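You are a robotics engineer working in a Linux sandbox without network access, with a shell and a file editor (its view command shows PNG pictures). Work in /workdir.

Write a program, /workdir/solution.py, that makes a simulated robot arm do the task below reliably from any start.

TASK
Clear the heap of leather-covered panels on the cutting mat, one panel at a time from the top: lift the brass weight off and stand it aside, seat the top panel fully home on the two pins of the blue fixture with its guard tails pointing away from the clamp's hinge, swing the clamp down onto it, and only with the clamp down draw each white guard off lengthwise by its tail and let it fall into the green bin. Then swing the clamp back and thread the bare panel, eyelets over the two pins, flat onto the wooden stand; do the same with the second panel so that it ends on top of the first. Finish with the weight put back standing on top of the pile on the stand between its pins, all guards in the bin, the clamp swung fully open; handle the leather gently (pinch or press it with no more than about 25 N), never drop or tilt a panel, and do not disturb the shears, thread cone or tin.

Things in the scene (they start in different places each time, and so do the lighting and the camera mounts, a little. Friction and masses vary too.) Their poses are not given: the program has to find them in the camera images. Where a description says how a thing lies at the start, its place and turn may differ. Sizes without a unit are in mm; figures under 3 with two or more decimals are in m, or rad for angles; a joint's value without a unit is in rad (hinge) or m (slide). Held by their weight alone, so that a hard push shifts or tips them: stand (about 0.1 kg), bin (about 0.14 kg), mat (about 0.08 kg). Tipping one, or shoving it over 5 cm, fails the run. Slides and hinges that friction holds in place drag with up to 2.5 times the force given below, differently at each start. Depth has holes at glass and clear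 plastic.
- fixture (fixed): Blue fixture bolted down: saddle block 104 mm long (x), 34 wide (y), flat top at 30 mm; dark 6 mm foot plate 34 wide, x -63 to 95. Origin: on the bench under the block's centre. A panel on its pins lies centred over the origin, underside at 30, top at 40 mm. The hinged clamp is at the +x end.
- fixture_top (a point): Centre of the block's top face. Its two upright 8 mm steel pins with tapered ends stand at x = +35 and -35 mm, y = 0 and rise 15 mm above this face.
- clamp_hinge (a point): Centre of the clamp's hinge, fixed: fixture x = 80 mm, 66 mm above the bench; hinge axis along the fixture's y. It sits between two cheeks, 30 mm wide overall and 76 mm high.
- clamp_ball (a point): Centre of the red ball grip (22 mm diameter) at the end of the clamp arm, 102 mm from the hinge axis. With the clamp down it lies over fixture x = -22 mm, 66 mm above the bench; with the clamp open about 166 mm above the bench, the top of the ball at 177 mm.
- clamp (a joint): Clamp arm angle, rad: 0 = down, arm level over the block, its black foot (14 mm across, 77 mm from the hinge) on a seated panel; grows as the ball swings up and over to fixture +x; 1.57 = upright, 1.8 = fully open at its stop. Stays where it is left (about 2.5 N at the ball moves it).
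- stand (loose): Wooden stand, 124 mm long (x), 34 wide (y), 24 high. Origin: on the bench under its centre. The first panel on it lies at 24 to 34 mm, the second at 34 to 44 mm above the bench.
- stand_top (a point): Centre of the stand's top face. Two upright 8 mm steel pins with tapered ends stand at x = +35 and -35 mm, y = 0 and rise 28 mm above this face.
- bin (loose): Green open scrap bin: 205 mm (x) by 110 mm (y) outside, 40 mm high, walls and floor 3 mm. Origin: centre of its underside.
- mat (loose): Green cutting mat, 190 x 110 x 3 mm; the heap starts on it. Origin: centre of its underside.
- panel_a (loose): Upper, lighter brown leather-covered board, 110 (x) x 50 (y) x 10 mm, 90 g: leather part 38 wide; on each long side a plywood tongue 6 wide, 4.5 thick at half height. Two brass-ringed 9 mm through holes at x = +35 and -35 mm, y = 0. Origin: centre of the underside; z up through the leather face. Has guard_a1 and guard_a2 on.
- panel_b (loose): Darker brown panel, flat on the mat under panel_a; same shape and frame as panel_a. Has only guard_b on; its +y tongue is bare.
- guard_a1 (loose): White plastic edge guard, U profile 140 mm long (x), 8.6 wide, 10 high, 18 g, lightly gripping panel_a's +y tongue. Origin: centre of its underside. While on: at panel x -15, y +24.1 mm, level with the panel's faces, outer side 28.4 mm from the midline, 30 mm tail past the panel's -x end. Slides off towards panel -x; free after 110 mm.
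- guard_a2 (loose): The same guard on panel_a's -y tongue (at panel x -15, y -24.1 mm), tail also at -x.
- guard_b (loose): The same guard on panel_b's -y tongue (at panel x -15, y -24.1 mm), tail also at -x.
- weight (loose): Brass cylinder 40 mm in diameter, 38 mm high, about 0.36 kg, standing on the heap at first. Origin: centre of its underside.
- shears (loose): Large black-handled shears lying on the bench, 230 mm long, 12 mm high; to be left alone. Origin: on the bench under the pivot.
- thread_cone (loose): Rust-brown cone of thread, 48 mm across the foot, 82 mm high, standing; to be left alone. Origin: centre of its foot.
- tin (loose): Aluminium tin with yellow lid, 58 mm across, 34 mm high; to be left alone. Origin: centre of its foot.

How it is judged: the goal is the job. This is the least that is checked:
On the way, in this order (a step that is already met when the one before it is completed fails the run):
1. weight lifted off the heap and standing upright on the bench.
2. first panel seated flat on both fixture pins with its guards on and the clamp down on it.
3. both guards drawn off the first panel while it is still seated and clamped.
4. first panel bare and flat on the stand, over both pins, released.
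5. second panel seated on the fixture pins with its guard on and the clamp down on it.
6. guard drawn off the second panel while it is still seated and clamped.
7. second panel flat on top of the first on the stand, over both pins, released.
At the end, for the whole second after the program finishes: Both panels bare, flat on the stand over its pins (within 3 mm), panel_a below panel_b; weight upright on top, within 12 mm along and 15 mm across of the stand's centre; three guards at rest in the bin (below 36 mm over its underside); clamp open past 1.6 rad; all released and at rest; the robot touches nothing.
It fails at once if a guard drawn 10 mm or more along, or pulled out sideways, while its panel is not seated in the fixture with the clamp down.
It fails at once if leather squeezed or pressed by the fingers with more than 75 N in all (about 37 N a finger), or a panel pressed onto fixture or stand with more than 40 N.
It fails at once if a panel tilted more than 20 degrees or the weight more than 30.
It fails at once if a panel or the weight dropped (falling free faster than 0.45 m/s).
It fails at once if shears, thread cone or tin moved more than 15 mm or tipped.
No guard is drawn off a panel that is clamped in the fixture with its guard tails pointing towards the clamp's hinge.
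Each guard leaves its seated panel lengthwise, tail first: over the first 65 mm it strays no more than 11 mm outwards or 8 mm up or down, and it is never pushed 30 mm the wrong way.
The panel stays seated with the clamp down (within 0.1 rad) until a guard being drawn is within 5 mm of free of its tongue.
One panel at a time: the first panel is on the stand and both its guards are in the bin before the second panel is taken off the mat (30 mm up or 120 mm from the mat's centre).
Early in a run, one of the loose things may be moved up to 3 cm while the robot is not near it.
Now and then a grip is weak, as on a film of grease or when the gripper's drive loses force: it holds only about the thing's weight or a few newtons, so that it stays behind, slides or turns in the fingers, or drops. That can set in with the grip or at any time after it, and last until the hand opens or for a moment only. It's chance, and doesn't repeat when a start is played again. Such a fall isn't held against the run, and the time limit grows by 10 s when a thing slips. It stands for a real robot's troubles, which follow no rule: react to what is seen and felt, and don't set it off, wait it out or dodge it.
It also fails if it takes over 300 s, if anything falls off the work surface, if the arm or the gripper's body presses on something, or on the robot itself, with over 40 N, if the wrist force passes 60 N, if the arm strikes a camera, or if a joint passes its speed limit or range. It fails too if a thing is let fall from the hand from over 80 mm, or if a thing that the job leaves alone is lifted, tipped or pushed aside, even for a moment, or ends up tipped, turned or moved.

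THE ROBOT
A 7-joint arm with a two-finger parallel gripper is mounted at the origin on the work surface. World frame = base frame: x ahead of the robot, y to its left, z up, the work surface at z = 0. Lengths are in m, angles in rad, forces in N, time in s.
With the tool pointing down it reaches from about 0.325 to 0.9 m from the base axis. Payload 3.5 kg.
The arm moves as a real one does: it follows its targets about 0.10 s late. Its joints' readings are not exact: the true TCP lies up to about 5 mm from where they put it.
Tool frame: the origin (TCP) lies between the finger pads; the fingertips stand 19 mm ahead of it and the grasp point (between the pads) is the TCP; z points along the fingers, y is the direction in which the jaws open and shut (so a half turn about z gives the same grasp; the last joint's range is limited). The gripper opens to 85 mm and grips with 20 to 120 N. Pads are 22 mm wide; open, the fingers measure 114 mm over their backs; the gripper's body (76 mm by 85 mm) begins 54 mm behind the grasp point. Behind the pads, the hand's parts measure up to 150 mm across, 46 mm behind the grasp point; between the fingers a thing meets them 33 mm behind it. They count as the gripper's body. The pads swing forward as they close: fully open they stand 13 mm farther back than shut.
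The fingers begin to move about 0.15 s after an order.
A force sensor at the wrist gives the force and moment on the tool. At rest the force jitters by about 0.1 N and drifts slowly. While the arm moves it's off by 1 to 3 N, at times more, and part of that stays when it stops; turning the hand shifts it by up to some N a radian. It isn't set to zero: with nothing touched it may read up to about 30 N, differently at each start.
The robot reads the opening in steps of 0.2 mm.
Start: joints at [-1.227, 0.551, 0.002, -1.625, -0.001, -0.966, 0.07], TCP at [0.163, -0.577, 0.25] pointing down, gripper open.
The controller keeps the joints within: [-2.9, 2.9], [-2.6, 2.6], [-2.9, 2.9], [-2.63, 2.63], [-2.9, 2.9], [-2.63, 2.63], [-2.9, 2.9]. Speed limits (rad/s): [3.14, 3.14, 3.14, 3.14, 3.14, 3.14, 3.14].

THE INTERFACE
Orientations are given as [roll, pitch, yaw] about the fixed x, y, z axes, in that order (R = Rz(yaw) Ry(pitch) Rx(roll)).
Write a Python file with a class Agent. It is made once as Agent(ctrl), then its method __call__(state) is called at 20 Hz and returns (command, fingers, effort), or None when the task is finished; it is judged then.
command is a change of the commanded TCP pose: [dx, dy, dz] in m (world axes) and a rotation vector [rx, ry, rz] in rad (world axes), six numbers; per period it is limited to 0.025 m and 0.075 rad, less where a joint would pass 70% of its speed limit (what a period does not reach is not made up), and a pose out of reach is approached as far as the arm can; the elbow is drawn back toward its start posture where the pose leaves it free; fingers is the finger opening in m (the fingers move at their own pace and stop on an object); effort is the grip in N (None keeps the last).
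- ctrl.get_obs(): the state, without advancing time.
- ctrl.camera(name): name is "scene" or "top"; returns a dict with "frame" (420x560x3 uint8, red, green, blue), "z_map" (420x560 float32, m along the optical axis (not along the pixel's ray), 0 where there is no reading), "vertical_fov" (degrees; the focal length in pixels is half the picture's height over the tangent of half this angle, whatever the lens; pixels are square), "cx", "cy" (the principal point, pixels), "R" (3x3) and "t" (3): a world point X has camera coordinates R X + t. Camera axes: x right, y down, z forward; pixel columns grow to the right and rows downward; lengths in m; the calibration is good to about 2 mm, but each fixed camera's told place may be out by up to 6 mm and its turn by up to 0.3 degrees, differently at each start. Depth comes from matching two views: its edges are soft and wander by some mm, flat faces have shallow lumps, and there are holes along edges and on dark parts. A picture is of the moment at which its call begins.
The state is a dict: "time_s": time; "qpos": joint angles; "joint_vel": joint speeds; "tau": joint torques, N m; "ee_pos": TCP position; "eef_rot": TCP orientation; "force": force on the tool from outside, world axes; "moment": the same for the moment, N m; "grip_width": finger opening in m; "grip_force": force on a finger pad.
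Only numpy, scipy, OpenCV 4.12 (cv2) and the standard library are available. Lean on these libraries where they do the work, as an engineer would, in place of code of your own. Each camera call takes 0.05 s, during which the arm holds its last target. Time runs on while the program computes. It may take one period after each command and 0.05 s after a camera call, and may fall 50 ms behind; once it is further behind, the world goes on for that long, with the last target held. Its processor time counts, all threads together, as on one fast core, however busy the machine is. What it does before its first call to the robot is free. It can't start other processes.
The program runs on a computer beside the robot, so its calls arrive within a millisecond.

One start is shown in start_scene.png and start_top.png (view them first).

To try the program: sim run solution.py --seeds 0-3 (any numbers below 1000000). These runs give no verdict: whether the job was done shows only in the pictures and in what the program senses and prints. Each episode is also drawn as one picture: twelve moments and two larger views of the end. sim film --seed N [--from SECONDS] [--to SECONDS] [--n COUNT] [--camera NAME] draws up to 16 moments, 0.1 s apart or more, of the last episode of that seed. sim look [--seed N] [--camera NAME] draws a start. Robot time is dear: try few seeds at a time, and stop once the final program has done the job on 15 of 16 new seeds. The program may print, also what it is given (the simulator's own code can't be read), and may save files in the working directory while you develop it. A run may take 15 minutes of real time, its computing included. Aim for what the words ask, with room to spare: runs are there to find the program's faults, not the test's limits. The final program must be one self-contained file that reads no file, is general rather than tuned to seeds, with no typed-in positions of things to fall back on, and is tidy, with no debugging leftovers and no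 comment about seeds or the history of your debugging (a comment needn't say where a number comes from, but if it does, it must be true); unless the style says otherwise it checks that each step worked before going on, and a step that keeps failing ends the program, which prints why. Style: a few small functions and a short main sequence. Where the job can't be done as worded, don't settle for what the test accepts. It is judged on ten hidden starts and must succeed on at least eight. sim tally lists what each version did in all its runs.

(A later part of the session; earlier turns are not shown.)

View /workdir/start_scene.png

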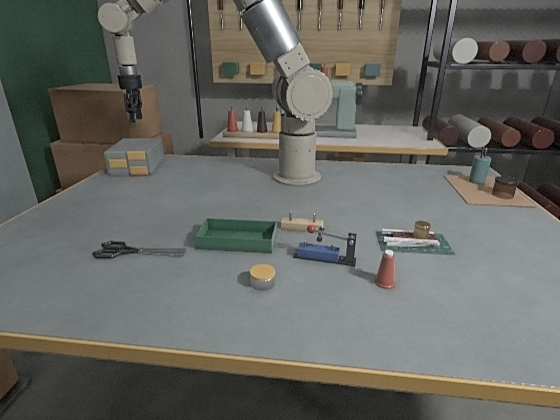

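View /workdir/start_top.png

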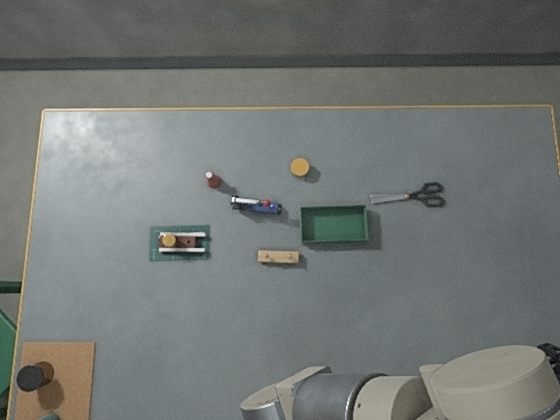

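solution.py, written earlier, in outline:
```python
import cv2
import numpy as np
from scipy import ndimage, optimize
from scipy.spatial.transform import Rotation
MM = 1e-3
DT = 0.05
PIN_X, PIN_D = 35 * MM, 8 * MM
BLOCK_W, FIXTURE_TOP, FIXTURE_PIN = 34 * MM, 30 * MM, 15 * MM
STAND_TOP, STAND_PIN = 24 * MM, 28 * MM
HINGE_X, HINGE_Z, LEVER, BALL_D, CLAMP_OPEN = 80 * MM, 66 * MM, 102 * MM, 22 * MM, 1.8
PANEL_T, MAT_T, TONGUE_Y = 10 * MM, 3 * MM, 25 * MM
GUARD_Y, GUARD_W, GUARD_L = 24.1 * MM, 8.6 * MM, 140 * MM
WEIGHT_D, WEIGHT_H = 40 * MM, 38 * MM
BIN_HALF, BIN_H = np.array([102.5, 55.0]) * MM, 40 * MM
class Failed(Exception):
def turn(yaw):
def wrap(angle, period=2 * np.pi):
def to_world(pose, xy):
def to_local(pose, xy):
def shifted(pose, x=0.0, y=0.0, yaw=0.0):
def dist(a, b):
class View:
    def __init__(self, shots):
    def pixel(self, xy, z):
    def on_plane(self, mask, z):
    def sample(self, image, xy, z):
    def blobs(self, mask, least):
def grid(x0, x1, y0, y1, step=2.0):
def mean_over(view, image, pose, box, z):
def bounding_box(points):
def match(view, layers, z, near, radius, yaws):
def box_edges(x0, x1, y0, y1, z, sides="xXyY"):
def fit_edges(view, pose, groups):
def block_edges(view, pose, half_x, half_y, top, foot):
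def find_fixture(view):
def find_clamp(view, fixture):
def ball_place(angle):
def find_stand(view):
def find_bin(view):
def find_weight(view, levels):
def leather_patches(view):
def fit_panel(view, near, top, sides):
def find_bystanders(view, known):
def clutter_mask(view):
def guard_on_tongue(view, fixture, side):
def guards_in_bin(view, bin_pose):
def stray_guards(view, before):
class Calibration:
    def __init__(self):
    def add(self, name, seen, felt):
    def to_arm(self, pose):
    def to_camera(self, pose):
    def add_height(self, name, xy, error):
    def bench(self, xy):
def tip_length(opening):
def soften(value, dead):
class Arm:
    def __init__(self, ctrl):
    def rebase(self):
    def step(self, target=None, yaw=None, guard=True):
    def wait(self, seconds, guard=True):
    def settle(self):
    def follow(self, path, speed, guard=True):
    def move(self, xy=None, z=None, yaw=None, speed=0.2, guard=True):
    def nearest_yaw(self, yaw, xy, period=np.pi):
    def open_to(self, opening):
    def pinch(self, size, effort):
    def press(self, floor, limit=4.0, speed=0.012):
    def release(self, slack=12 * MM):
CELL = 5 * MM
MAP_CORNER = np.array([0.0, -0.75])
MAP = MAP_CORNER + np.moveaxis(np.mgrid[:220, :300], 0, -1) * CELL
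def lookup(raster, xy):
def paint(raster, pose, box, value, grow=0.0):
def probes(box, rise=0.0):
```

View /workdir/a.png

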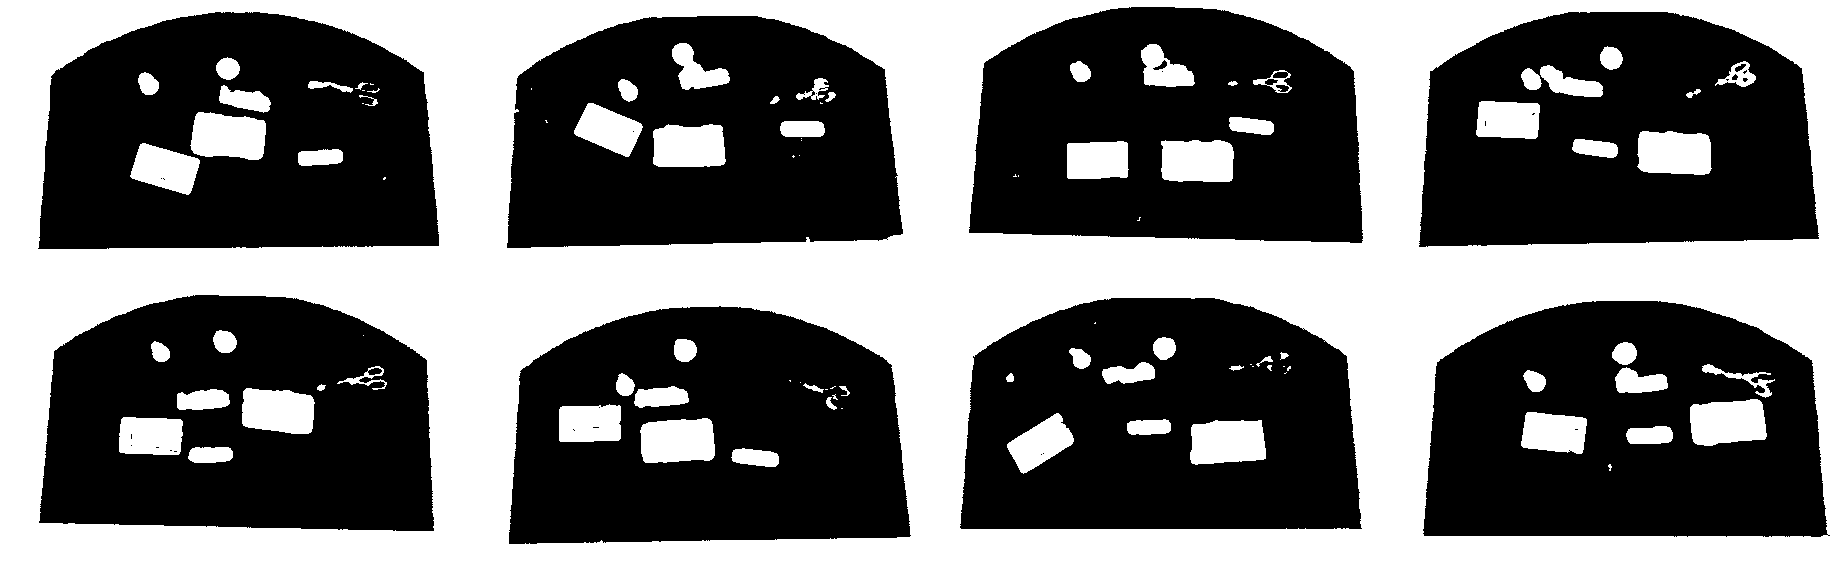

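View /workdir/pics/film_20_0.png

```bash
cd /workdir; cat > lg.py <<'E'
import pickle,numpy as np,sys
np.set_printoptions(precision=1,suppress=True,linewidth=200,floatmode='fixed')
log,views=pickle.load(open(f'data/run{sys.argv[1]}.pkl','rb'))
t0,t1=float(sys.argv[2]),float(sys.argv[3]); k=int(sys.argv[4]) if len(sys.argv)>4 else 1
tag=None;m0=None
for i,l in enumerate(log):
    if t0<=l['time_s']<=t1:
        if m0 is None or l['tag'].endswith('settle'): m0=l['moment']
        if (k>0 and i%k==0) or (k==0 and l['tag']!=tag):
            print('%.2f'%l['time_s'],l['ee_pos']*1e3,(l['cmd']-l['ee_pos'])*1e3,'y%.2f'%l['yaw'],l['force']-l['zero'],(l['moment']-m0)*100,'%.1f %.1f %.0f'%(l['f']*1e3,l['grip_width']*1e3,l['grip_force']),l['tag'].partition('/')[2])
        tag=l['tag']
E
python3 lg.py 0 0 48 0 | cut -c1-170; python3 lg.py 0 48 53 2
cat > t4.py <<'E'
from solution import *
import pickle,sys
log,views=pickle.load(open(f'data/run{sys.argv[1]}.pkl','rb'))
ids=[int(a) for a in sys.argv[2:]]
for i,(s,t) in enumerate(views): print(i,t)
cv2.imwrite('a.png',np.vstack([cv2.resize(views[i][0][0]['frame'][130:330,110:450,::-1],None,fx=3,fy=3,interpolation=cv2.INTER_CUBIC) for i in ids]))
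E
python3 t4.py 0 3 4
```

View /workdir/a.png

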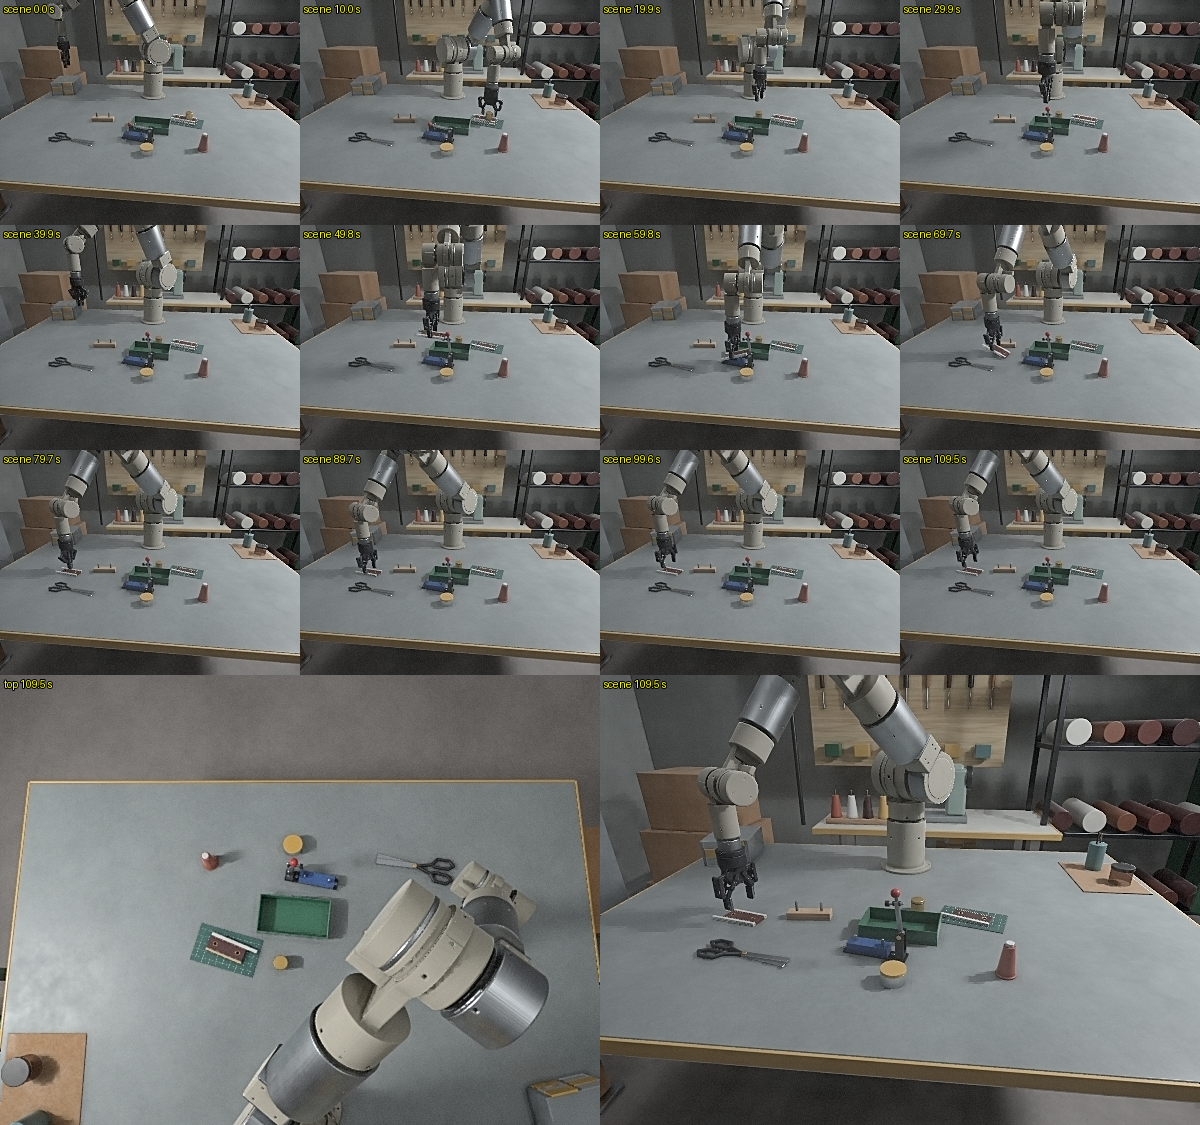

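```text
0.00 [ 164.5 -577.1  250.1] [ 0.1  0.2 -0.1] y-1.29 [0.0 0.0 0.0] [0.0 0.0 0.0] 85.0 85.4 0 travel
3.39 [328.6 449.0 207.5] [ 1.4  1.0 -0.5] y0.00 [-3.0 -0.3  0.0] [-12.4  -1.3 -10.2] 85.0 85.0 0 look/travel
3.59 [329.7 448.5 207.7] [ 0.3  1.5 -0.7] y0.00 [-2.4 -1.0 -0.0] [-19.1  -4.8 -10.1] 85.0 85.0 0 look
4.42 [328.8 449.8 207.2] [ 0.1 -0.2 -0.1] y-0.00 [-2.3 -1.0 -0.1] [-18.7  -4.9 -10.3] 0.0 85.0 0 feel_top/travel
5.57 [435.1 241.3  97.3] [ 0.7 -0.2  0.1] y-0.42 [-1.5 -1.3  0.4] [-18.1  -4.5  -6.6] 0.0 0.0 0 feel_top
5.82 [436.7 242.4  93.4] [-0.9 -1.3 -4.4] y-0.42 [-1.4 -0.5  0.2] [0.0 0.0 0.0] 0.0 0.0 0 feel_top/settle
6.07 [435.6 241.1  88.9] [ 0.2 -0.0 -0.4] y-0.42 [-0.0  0.1  0.1] [-0.2 -0.6  0.1] 0.0 0.0 0 feel_top/press
7.27 [435.9 241.1  79.5] [-0.6  0.0  1.2] y-0.42 [-0.7 -0.4  3.8] [-9.0  9.9  0.4] 0.0 0.0 2 feel_top
7.52 [434.9 240.7  86.8] [0.4 0.3 4.6] y-0.42 [-0.2 -0.1 -0.1] [-1.2  1.1  0.3] 68.0 0.0 0 reach
9.27 [435.8 240.9  55.1] [ 0.0  0.1 -1.0] y-0.42 [ 0.2 -0.1 -0.2] [0.0 0.0 0.0] 68.0 68.0 0 pinch/settle
9.52 [435.5 241.1  53.7] [ 0.3 -0.0  0.3] y-0.42 [-0.1 -0.0 -0.2] [0.5 1.3 0.5] 66.7 68.0 0 pinch
10.97 [436.0 241.2  54.3] [-0.2 -0.1 -0.2] y-0.42 [-0.4  0.5  2.3] [13.3  6.1  0.0] 33.0 39.2 21 release
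11.52 [436.0 241.0  54.2] [0.0 0.2 0.1] y-0.42 [-0.1  0.1  0.0] [0.8 0.3 0.1] 67.2 66.3 0 
13.22 [436.4 240.1  54.3] [-0.4  1.1 -0.1] y1.15 [-0.3 -3.6  0.3] [0.0 0.0 0.0] 67.2 67.2 0 pinch/settle
13.52 [436.2 241.0  54.5] [-0.2  0.1 -0.3] y1.15 [-0.1  0.1 -0.0] [-0.9  0.5  0.1] 65.9 67.2 0 pinch
15.42 [432.5 243.0  54.6] [-0.4 -0.1 -0.1] y1.15 [ 0.3 -0.5  5.8] [-6.3 -7.3 -0.5] 33.0 38.6 36 lift_weight
16.02 [432.2 243.0  62.0] [-0.1 -0.1 -0.2] y1.15 [ 0.1 -0.1 -3.3] [-0.3 -0.3 -0.2] 33.0 38.6 36 set_down/travel
17.37 [392.5  67.1  40.9] [ 2.5  2.9 -0.3] y1.15 [-0.2 -2.3 -3.8] [0.0 0.0 0.0] 33.0 38.6 36 set_down/settle
17.87 [395.2  70.2  40.8] [-0.2 -0.2 -1.2] y1.15 [0.1 0.0 0.0] [ 0.5 -0.1  0.6] 33.0 38.6 36 set_down/press
18.77 [395.0  70.0  31.3] [-0.3  0.3  0.5] y1.15 [-0.1 -0.8  1.8] [-13.6   0.3  -0.2] 33.0 38.6 36 set_down/release
19.22 [395.4  69.9  31.7] [-0.4  0.1 -0.0] y1.15 [0.2 0.0 3.6] [-0.2 -1.0  0.5] 50.6 50.2 0 look/travel
21.77 [329.0 447.6 203.8] [1.0 2.4 2.7] y1.15 [0.1 1.2 3.6] [6.1 0.5 0.4] 50.6 50.6 0 look
22.61 [330.2 449.9 206.7] [ 0.1 -0.2 -0.1] y1.15 [-0.0  0.0  3.4] [ 1.2 -0.3  0.6] 42.0 50.6 0 reach/travel
24.66 [629.8 -62.6 138.5] [2.4 0.7 1.0] y1.38 [ 0.6 -0.9  3.4] [-4.4 -5.9 -0.3] 42.0 42.0 0 reach
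25.61 [631.8 -61.7  91.0] [ 0.3 -0.2 -0.8] y1.38 [ 0.7 -0.6  3.1] [0.0 0.0 0.0] 42.0 42.0 0 pinch/settle
25.86 [632.1 -61.7  90.2] [ 0.0 -0.1 -0.0] y1.38 [ 0.1  0.0 -0.1] [-0.5 -0.4 -0.1] 40.7 42.0 0 pinch
27.06 [633.0 -61.9  90.4] [-0.1  0.1  0.6] y1.38 [ 1.8 -0.4  1.9] [ -5.8 -36.9  -1.6] 15.0 19.7 30 
28.76 [651.1  32.1 179.9] [ 3.0 10.5 -2.2] y1.38 [-6.0 -8.2 18.2] [-181.1  119.5    0.5] 15.0 19.7 32 release
29.31 [649.6  32.3 179.5] [ 1.5 -0.2  1.8] y1.38 [-0.2 -0.3 -0.1] [-2.1  0.9 -0.3] 22.0 35.5 0 reach/travel
30.41 [627.9 -76.3 170.6] [ 1.3 -0.3  0.3] y1.38 [ 0.1 -1.2 -1.1] [-8.2  1.9 -0.3] 22.0 22.0 0 reach
31.91 [629.0 -76.6  53.2] [ 0.2  0.0 -0.8] y1.38 [ 0.1 -0.2 -0.6] [0.0 0.0 0.0] 22.0 22.0 0 pinch/settle
32.26 [628.9 -76.5  52.1] [ 0.3 -0.1  0.3] y1.38 [0.1 0.0 0.0] [-0.8  0.2  0.3] 20.7 22.0 0 pinch
33.16 [630.2 -76.6  52.7] [-0.4 -0.0 -0.3] y1.38 [ 1.8 -0.3  1.4] [ -6.2 -33.0  -0.8] 1.0 6.7 21 release
33.61 [629.0 -76.2  51.9] [ 1.2 -0.4  0.7] y1.38 [-0.1  0.1 -0.2] [0.0 0.9 0.7] 20.7 19.7 0 
35.31 [629.8 -75.3  51.4] [ 0.4 -1.3  1.3] y-0.19 [-1.0  3.4  0.4] [0.0 0.0 0.0] 20.7 20.6 0 pinch/settle
35.66 [630.1 -76.3  52.5] [ 0.2 -0.3  0.2] y-0.19 [ 0.1  0.1 -0.1] [-0.3 -0.9 -0.4] 19.4 20.6 0 pinch
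36.96 [631.3 -70.1  52.6] [ 0.1 -0.2  0.1] y-0.19 [-0.0  1.1  0.7] [19.5  0.1 -0.6] 1.0 6.7 20 release
37.41 [631.0 -70.3  52.3] [0.4 0.2 0.6] y-0.19 [ 0.1  0.1 -0.1] [ 0.1 -0.8 -0.1] 18.7 18.3 0 look/travel
40.31 [ 248.1 -499.1  206.6] [ 1.9 -0.9 -0.1] y-0.19 [-0.7 -0.0 -0.2] [-3.8  5.7  0.7] 18.7 18.7 0 look
40.41 [ 249.5 -499.3  206.6] [ 0.5 -0.5 -0.3] y-0.19 [-0.1  0.3  0.0] [ 0.8 -0.7  0.2] 65.8 18.7 0 pick_panel/reach/travel
43.19 [431.2 222.0  66.1] [ 0.6  0.6 -0.5] y1.22 [ 0.3 -1.9  0.1] [  0.8 -23.6  -9.0] 65.8 65.7 0 pick_panel/reach
44.09 [431.3 222.6  29.6] [ 0.5  0.0 -0.7] y1.22 [ 0.1 -2.6 -0.4] [0.0 0.0 0.0] 65.8 65.7 0 pick_panel/pinch/settle
44.34 [431.6 222.7  28.7] [ 0.1 -0.1  0.2] y1.22 [-0.2  0.0 -0.1] [0.1 1.0 0.7] 64.5 65.7 0 pick_panel/pinch
45.54 [428.1 223.9  29.1] [-0.0  0.0 -0.0] y1.22 [-1.1 -0.6  6.6] [-8.6 19.7 -0.4] 49.8 55.4 22 pick_panel
45.94 [427.8 224.0  33.6] [ 0.3 -0.1  1.9] y1.22 [ 0.1 -0.1 -1.5] [ 0.1 -0.6  1.0] 49.8 55.2 21 thread/travel
48.04 [621.2  74.9 208.3] [  7.4 -35.9   0.8] y1.34 [ 0.5  0.3 -1.0] [0.0 0.0 0.0] 49.8 55.2 21 thread/travel
48.14 [625.2  50.7 208.1] [  6.7 -36.0   0.9] y1.35 [ 0.7  0.1 -1.9] [ 1.1 -2.7  0.3] 49.8 55.2 21 thread/travel
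48.24 [628.8  26.5 208.0] [  6.0 -35.8   1.1] y1.35 [ 0.1 -0.9 -1.9] [ 0.9 -1.9  0.2] 49.8 55.2 21 thread/travel
48.34 [632.0   2.2 208.0] [  5.0 -31.0   1.1] y1.35 [ 1.0 -0.1 -1.5] [ 0.1 -2.4  0.3] 49.8 55.2 21 thread/travel
48.44 [634.4 -20.7 207.9] [  3.5 -17.7   1.2] y1.35 [ 0.7 -0.2 -1.6] [-7.8 -2.7 -0.3] 49.8 55.2 21 thread/travel
48.54 [635.8 -36.2 207.8] [ 2.2 -3.9  1.2] y1.35 [-0.3 -1.6 -1.1] [-13.6  -2.2   0.1] 49.8 55.2 21 thread/travel
48.64 [636.9 -40.0 208.1] [ 1.1 -0.2 -0.3] y1.35 [ 0.4 -1.2 -1.4] [-5.0 -2.5 -0.1] 49.8 55.2 21 thread
48.74 [637.4 -38.6 208.2] [ 0.6 -1.6 -4.1] y1.35 [ 0.2  0.1 -1.1] [ 4.9 -2.2  0.2] 49.8 55.2 21 thread
48.84 [638.5 -39.2 206.5] [-0.5 -0.9 -6.4] y1.35 [ 0.3 -0.7 -0.7] [-3.2 -4.6  0.3] 49.8 55.2 21 thread
48.94 [638.2 -38.6 201.9] [-0.1 -1.5 -5.7] y1.35 [ 0.4 -0.1 -1.6] [ 3.2 -1.7 -0.8] 49.8 55.2 21 thread
49.04 [637.9 -39.0 197.4] [ 0.1 -1.1 -5.2] y1.35 [ 0.6 -0.9 -0.9] [-1.4 -1.1 -0.2] 49.8 55.2 21 thread
49.14 [638.0 -39.3 193.5] [ 0.1 -0.8 -5.3] y1.35 [-0.2  0.2 -1.0] [ 0.5 -1.6 -0.4] 49.8 55.2 21 thread
49.24 [638.0 -39.8 189.7] [ 0.1 -0.3 -5.5] y1.35 [-0.0  0.0 -1.3] [-0.6 -1.3 -0.5] 49.8 55.2 21 thread
49.34 [638.0 -39.9 185.8] [ 0.1 -0.2 -5.5] y1.35 [ 0.2  0.1 -0.7] [ 0.6 -1.6 -0.3] 49.8 55.2 21 thread
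49.44 [638.0 -40.0 181.9] [ 0.1 -0.1 -5.6] y1.35 [ 0.3 -0.5 -0.9] [ 0.7 -1.5  0.1] 49.8 55.2 21 thread
49.54 [638.0 -40.1 177.9] [ 0.1 -0.1 -5.6] y1.35 [ 0.2 -0.4 -0.9] [ 0.4 -2.0 -0.3] 49.8 55.2 21 thread
49.64 [638.0 -40.1 173.9] [ 0.1 -0.0 -5.6] y1.35 [ 0.2 -0.1 -1.2] [ 0.1 -1.9 -0.4] 49.8 55.2 21 thread
49.74 [638.0 -40.2 170.0] [ 0.1  0.0 -5.6] y1.35 [ 0.3 -0.6 -0.9] [-0.3 -1.8  0.1] 49.8 55.2 21 thread
49.84 [638.0 -40.2 166.0] [ 0.1  0.0 -5.6] y1.35 [ 0.1 -0.3 -1.4] [ 0.2 -1.7  0.1] 49.8 55.2 21 thread
49.94 [638.0 -40.2 162.1] [ 0.1  0.0 -5.7] y1.35 [-0.5  0.0  1.1] [14.7  6.0  0.9] 49.8 55.2 22 thread
50.04 [638.1 -40.4 158.5] [-0.1  0.3 -6.0] y1.35 [-0.2 -0.6  1.4] [2.1 8.1 2.3] 49.8 55.2 22 thread
50.14 [638.0 -40.6 154.4] [ 0.0  0.4 -5.9] y1.35 [-0.4 -1.1  1.9] [-8.5  8.1  1.6] 49.8 55.2 22 thread
50.24 [638.0 -40.5 150.3] [ 0.0  0.3 -5.8] y1.35 [-0.3 -1.3  2.0] [-8.3  6.6  1.1] 49.8 55.2 22 thread
50.34 [638.1 -40.2 146.2] [-0.0  0.0 -5.7] y1.35 [-0.2 -1.0  1.7] [-0.2  2.5  1.1] 49.8 55.2 22 thread
50.44 [638.2 -39.7 142.2] [-0.1 -0.4 -5.6] y1.35 [ 0.1 -0.3  1.8] [ 9.7 -0.3  1.0] 49.8 55.2 22 thread
50.54 [638.2 -39.8 138.2] [-0.1 -0.3 -5.6] y1.35 [-0.3 -0.8  1.5] [ 3.3 -2.1 -0.4] 49.8 55.2 22 thread
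50.64 [638.0 -40.1 134.2] [ 0.0 -0.1 -5.6] y1.35 [-0.4 -0.8  1.4] [ 0.5 -0.7 -0.2] 49.8 55.2 22 thread
50.74 [637.9 -40.1 130.2] [ 0.1 -0.0 -5.5] y1.35 [ 0.2 -0.8  1.9] [-2.5 -0.5  0.2] 49.8 55.2 23 thread
50.84 [637.9 -40.2 126.2] [ 0.1  0.0 -5.5] y1.35 [-0.5 -0.9  1.7] [-4.6 -0.1 -0.7] 49.8 55.2 23 thread
50.94 [637.9 -40.2 122.2] [ 0.2  0.0 -5.5] y1.35 [-0.3 -1.2  1.2] [-6.2  0.5 -0.6] 49.8 55.2 23 thread
51.04 [637.9 -40.2 118.3] [ 0.2  0.0 -5.5] y1.35 [-0.1 -1.5  1.0] [-8.2 -0.2 -0.3] 49.8 55.2 23 thread
51.14 [637.6 -40.4 114.2] [ 0.4  0.2 -5.4] y1.35 [-0.6 -2.0 -0.8] [-28.7   5.0   0.5] 49.8 55.2 23 thread
51.24 [637.6 -40.0 110.0] [ 0.5 -0.2 -5.2] y1.35 [-0.2 -1.3 -0.8] [-17.7   3.3   0.5] 49.8 55.2 23 thread
51.34 [637.8 -39.7 106.1] [ 0.2 -0.4 -5.3] y1.35 [ 0.2 -0.7 -1.1] [-7.0 -0.3  0.2] 49.8 55.2 23 thread
51.44 [638.0 -39.4 102.3] [ 0.0 -0.7 -5.4] y1.35 [ 0.6 -0.1 -1.4] [ 0.1 -2.0 -0.7] 49.8 55.2 23 thread
51.54 [638.0 -39.6  98.3] [ 0.1 -0.6 -5.5] y1.35 [ 0.1 -0.2 -1.2] [-0.5 -1.8 -0.1] 49.8 55.2 23 thread
51.64 [638.0 -39.8  94.4] [ 0.1 -0.4 -5.5] y1.35 [ 0.2 -0.3 -0.4] [ 3.7 -2.3  0.2] 49.8 55.2 23 thread
51.74 [639.1 -38.1  91.6] [-1.1 -2.0 -6.6] y1.35 [-0.3  5.5  8.9] [99.6 15.9 -5.7] 49.8 55.2 24 thread
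51.84 [639.7 -37.3  87.9] [-1.6 -2.8 -6.9] y1.35 [-0.1  7.0  9.4] [142.5   9.5  -6.2] 49.8 55.2 23 thread
51.94 [639.7 -37.0  83.8] [-1.6 -3.2 -6.8] y1.35 [-0.0  7.0  8.0] [138.4   4.2  -5.6] 49.8 55.2 23 thread
52.04 [639.6 -36.8  79.6] [-1.6 -3.4 -6.6] y1.35 [0.4 6.9 7.3] [132.7  -0.1  -5.1] 49.8 55.2 22 thread
52.14 [639.6 -36.8  75.4] [-1.5 -3.4 -6.4] y1.35 [0.7 6.8 6.6] [130.2  -3.5  -4.5] 49.8 55.2 22 thread
52.24 [639.6 -36.8  71.4] [-1.5 -3.3 -6.0] y1.35 [0.7 7.1 5.7] [133.5  -9.8  -3.5] 49.8 55.2 22 thread
52.34 [639.8 -36.6  67.4] [-1.8 -3.6 -3.3] y1.35 [1.2 6.9 5.0] [125.9 -20.0  -2.4] 49.8 55.2 22 thread
52.44 [640.1 -36.1  65.3] [-2.0 -4.0 -1.2] y1.35 [ 0.8  7.3 10.4] [0.0 0.0 0.0] 49.8 55.2 22 thread/settle
52.54 [640.2 -36.1  64.7] [-2.2 -4.0 -0.7] y1.35 [1.1 8.0 8.7] [0.0 0.0 0.0] 49.8 55.2 22 thread/settle
52.64 [640.2 -36.1  64.7] [-2.2 -4.0 -0.6] y1.35 [1.0 7.9 8.4] [0.0 0.0 0.0] 49.8 55.2 22 thread/settle
52.74 [640.2 -36.1  64.7] [-2.2 -4.1 -0.6] y1.35 [1.2 8.0 8.2] [0.0 0.0 0.0] 49.8 55.2 22 thread/settle
52.84 [640.2 -36.1  64.7] [-2.2 -4.1 -0.7] y1.35 [1.2 8.0 8.1] [0.0 0.0 0.0] 49.8 55.2 22 thread/settle
52.94 [640.2 -36.1  64.7] [-2.2 -4.1 -0.7] y1.35 [1.3 7.9 7.9] [0.0 0.0 0.0] 49.8 55.2 22 thread/settle
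0 
1 standing the weight aside/look
2 standing the weight aside/look
3 feeling for the fixture/look
4 seating a panel/look
5 seating a panel/look
6 seating a panel/look
7 seating a panel/look
```

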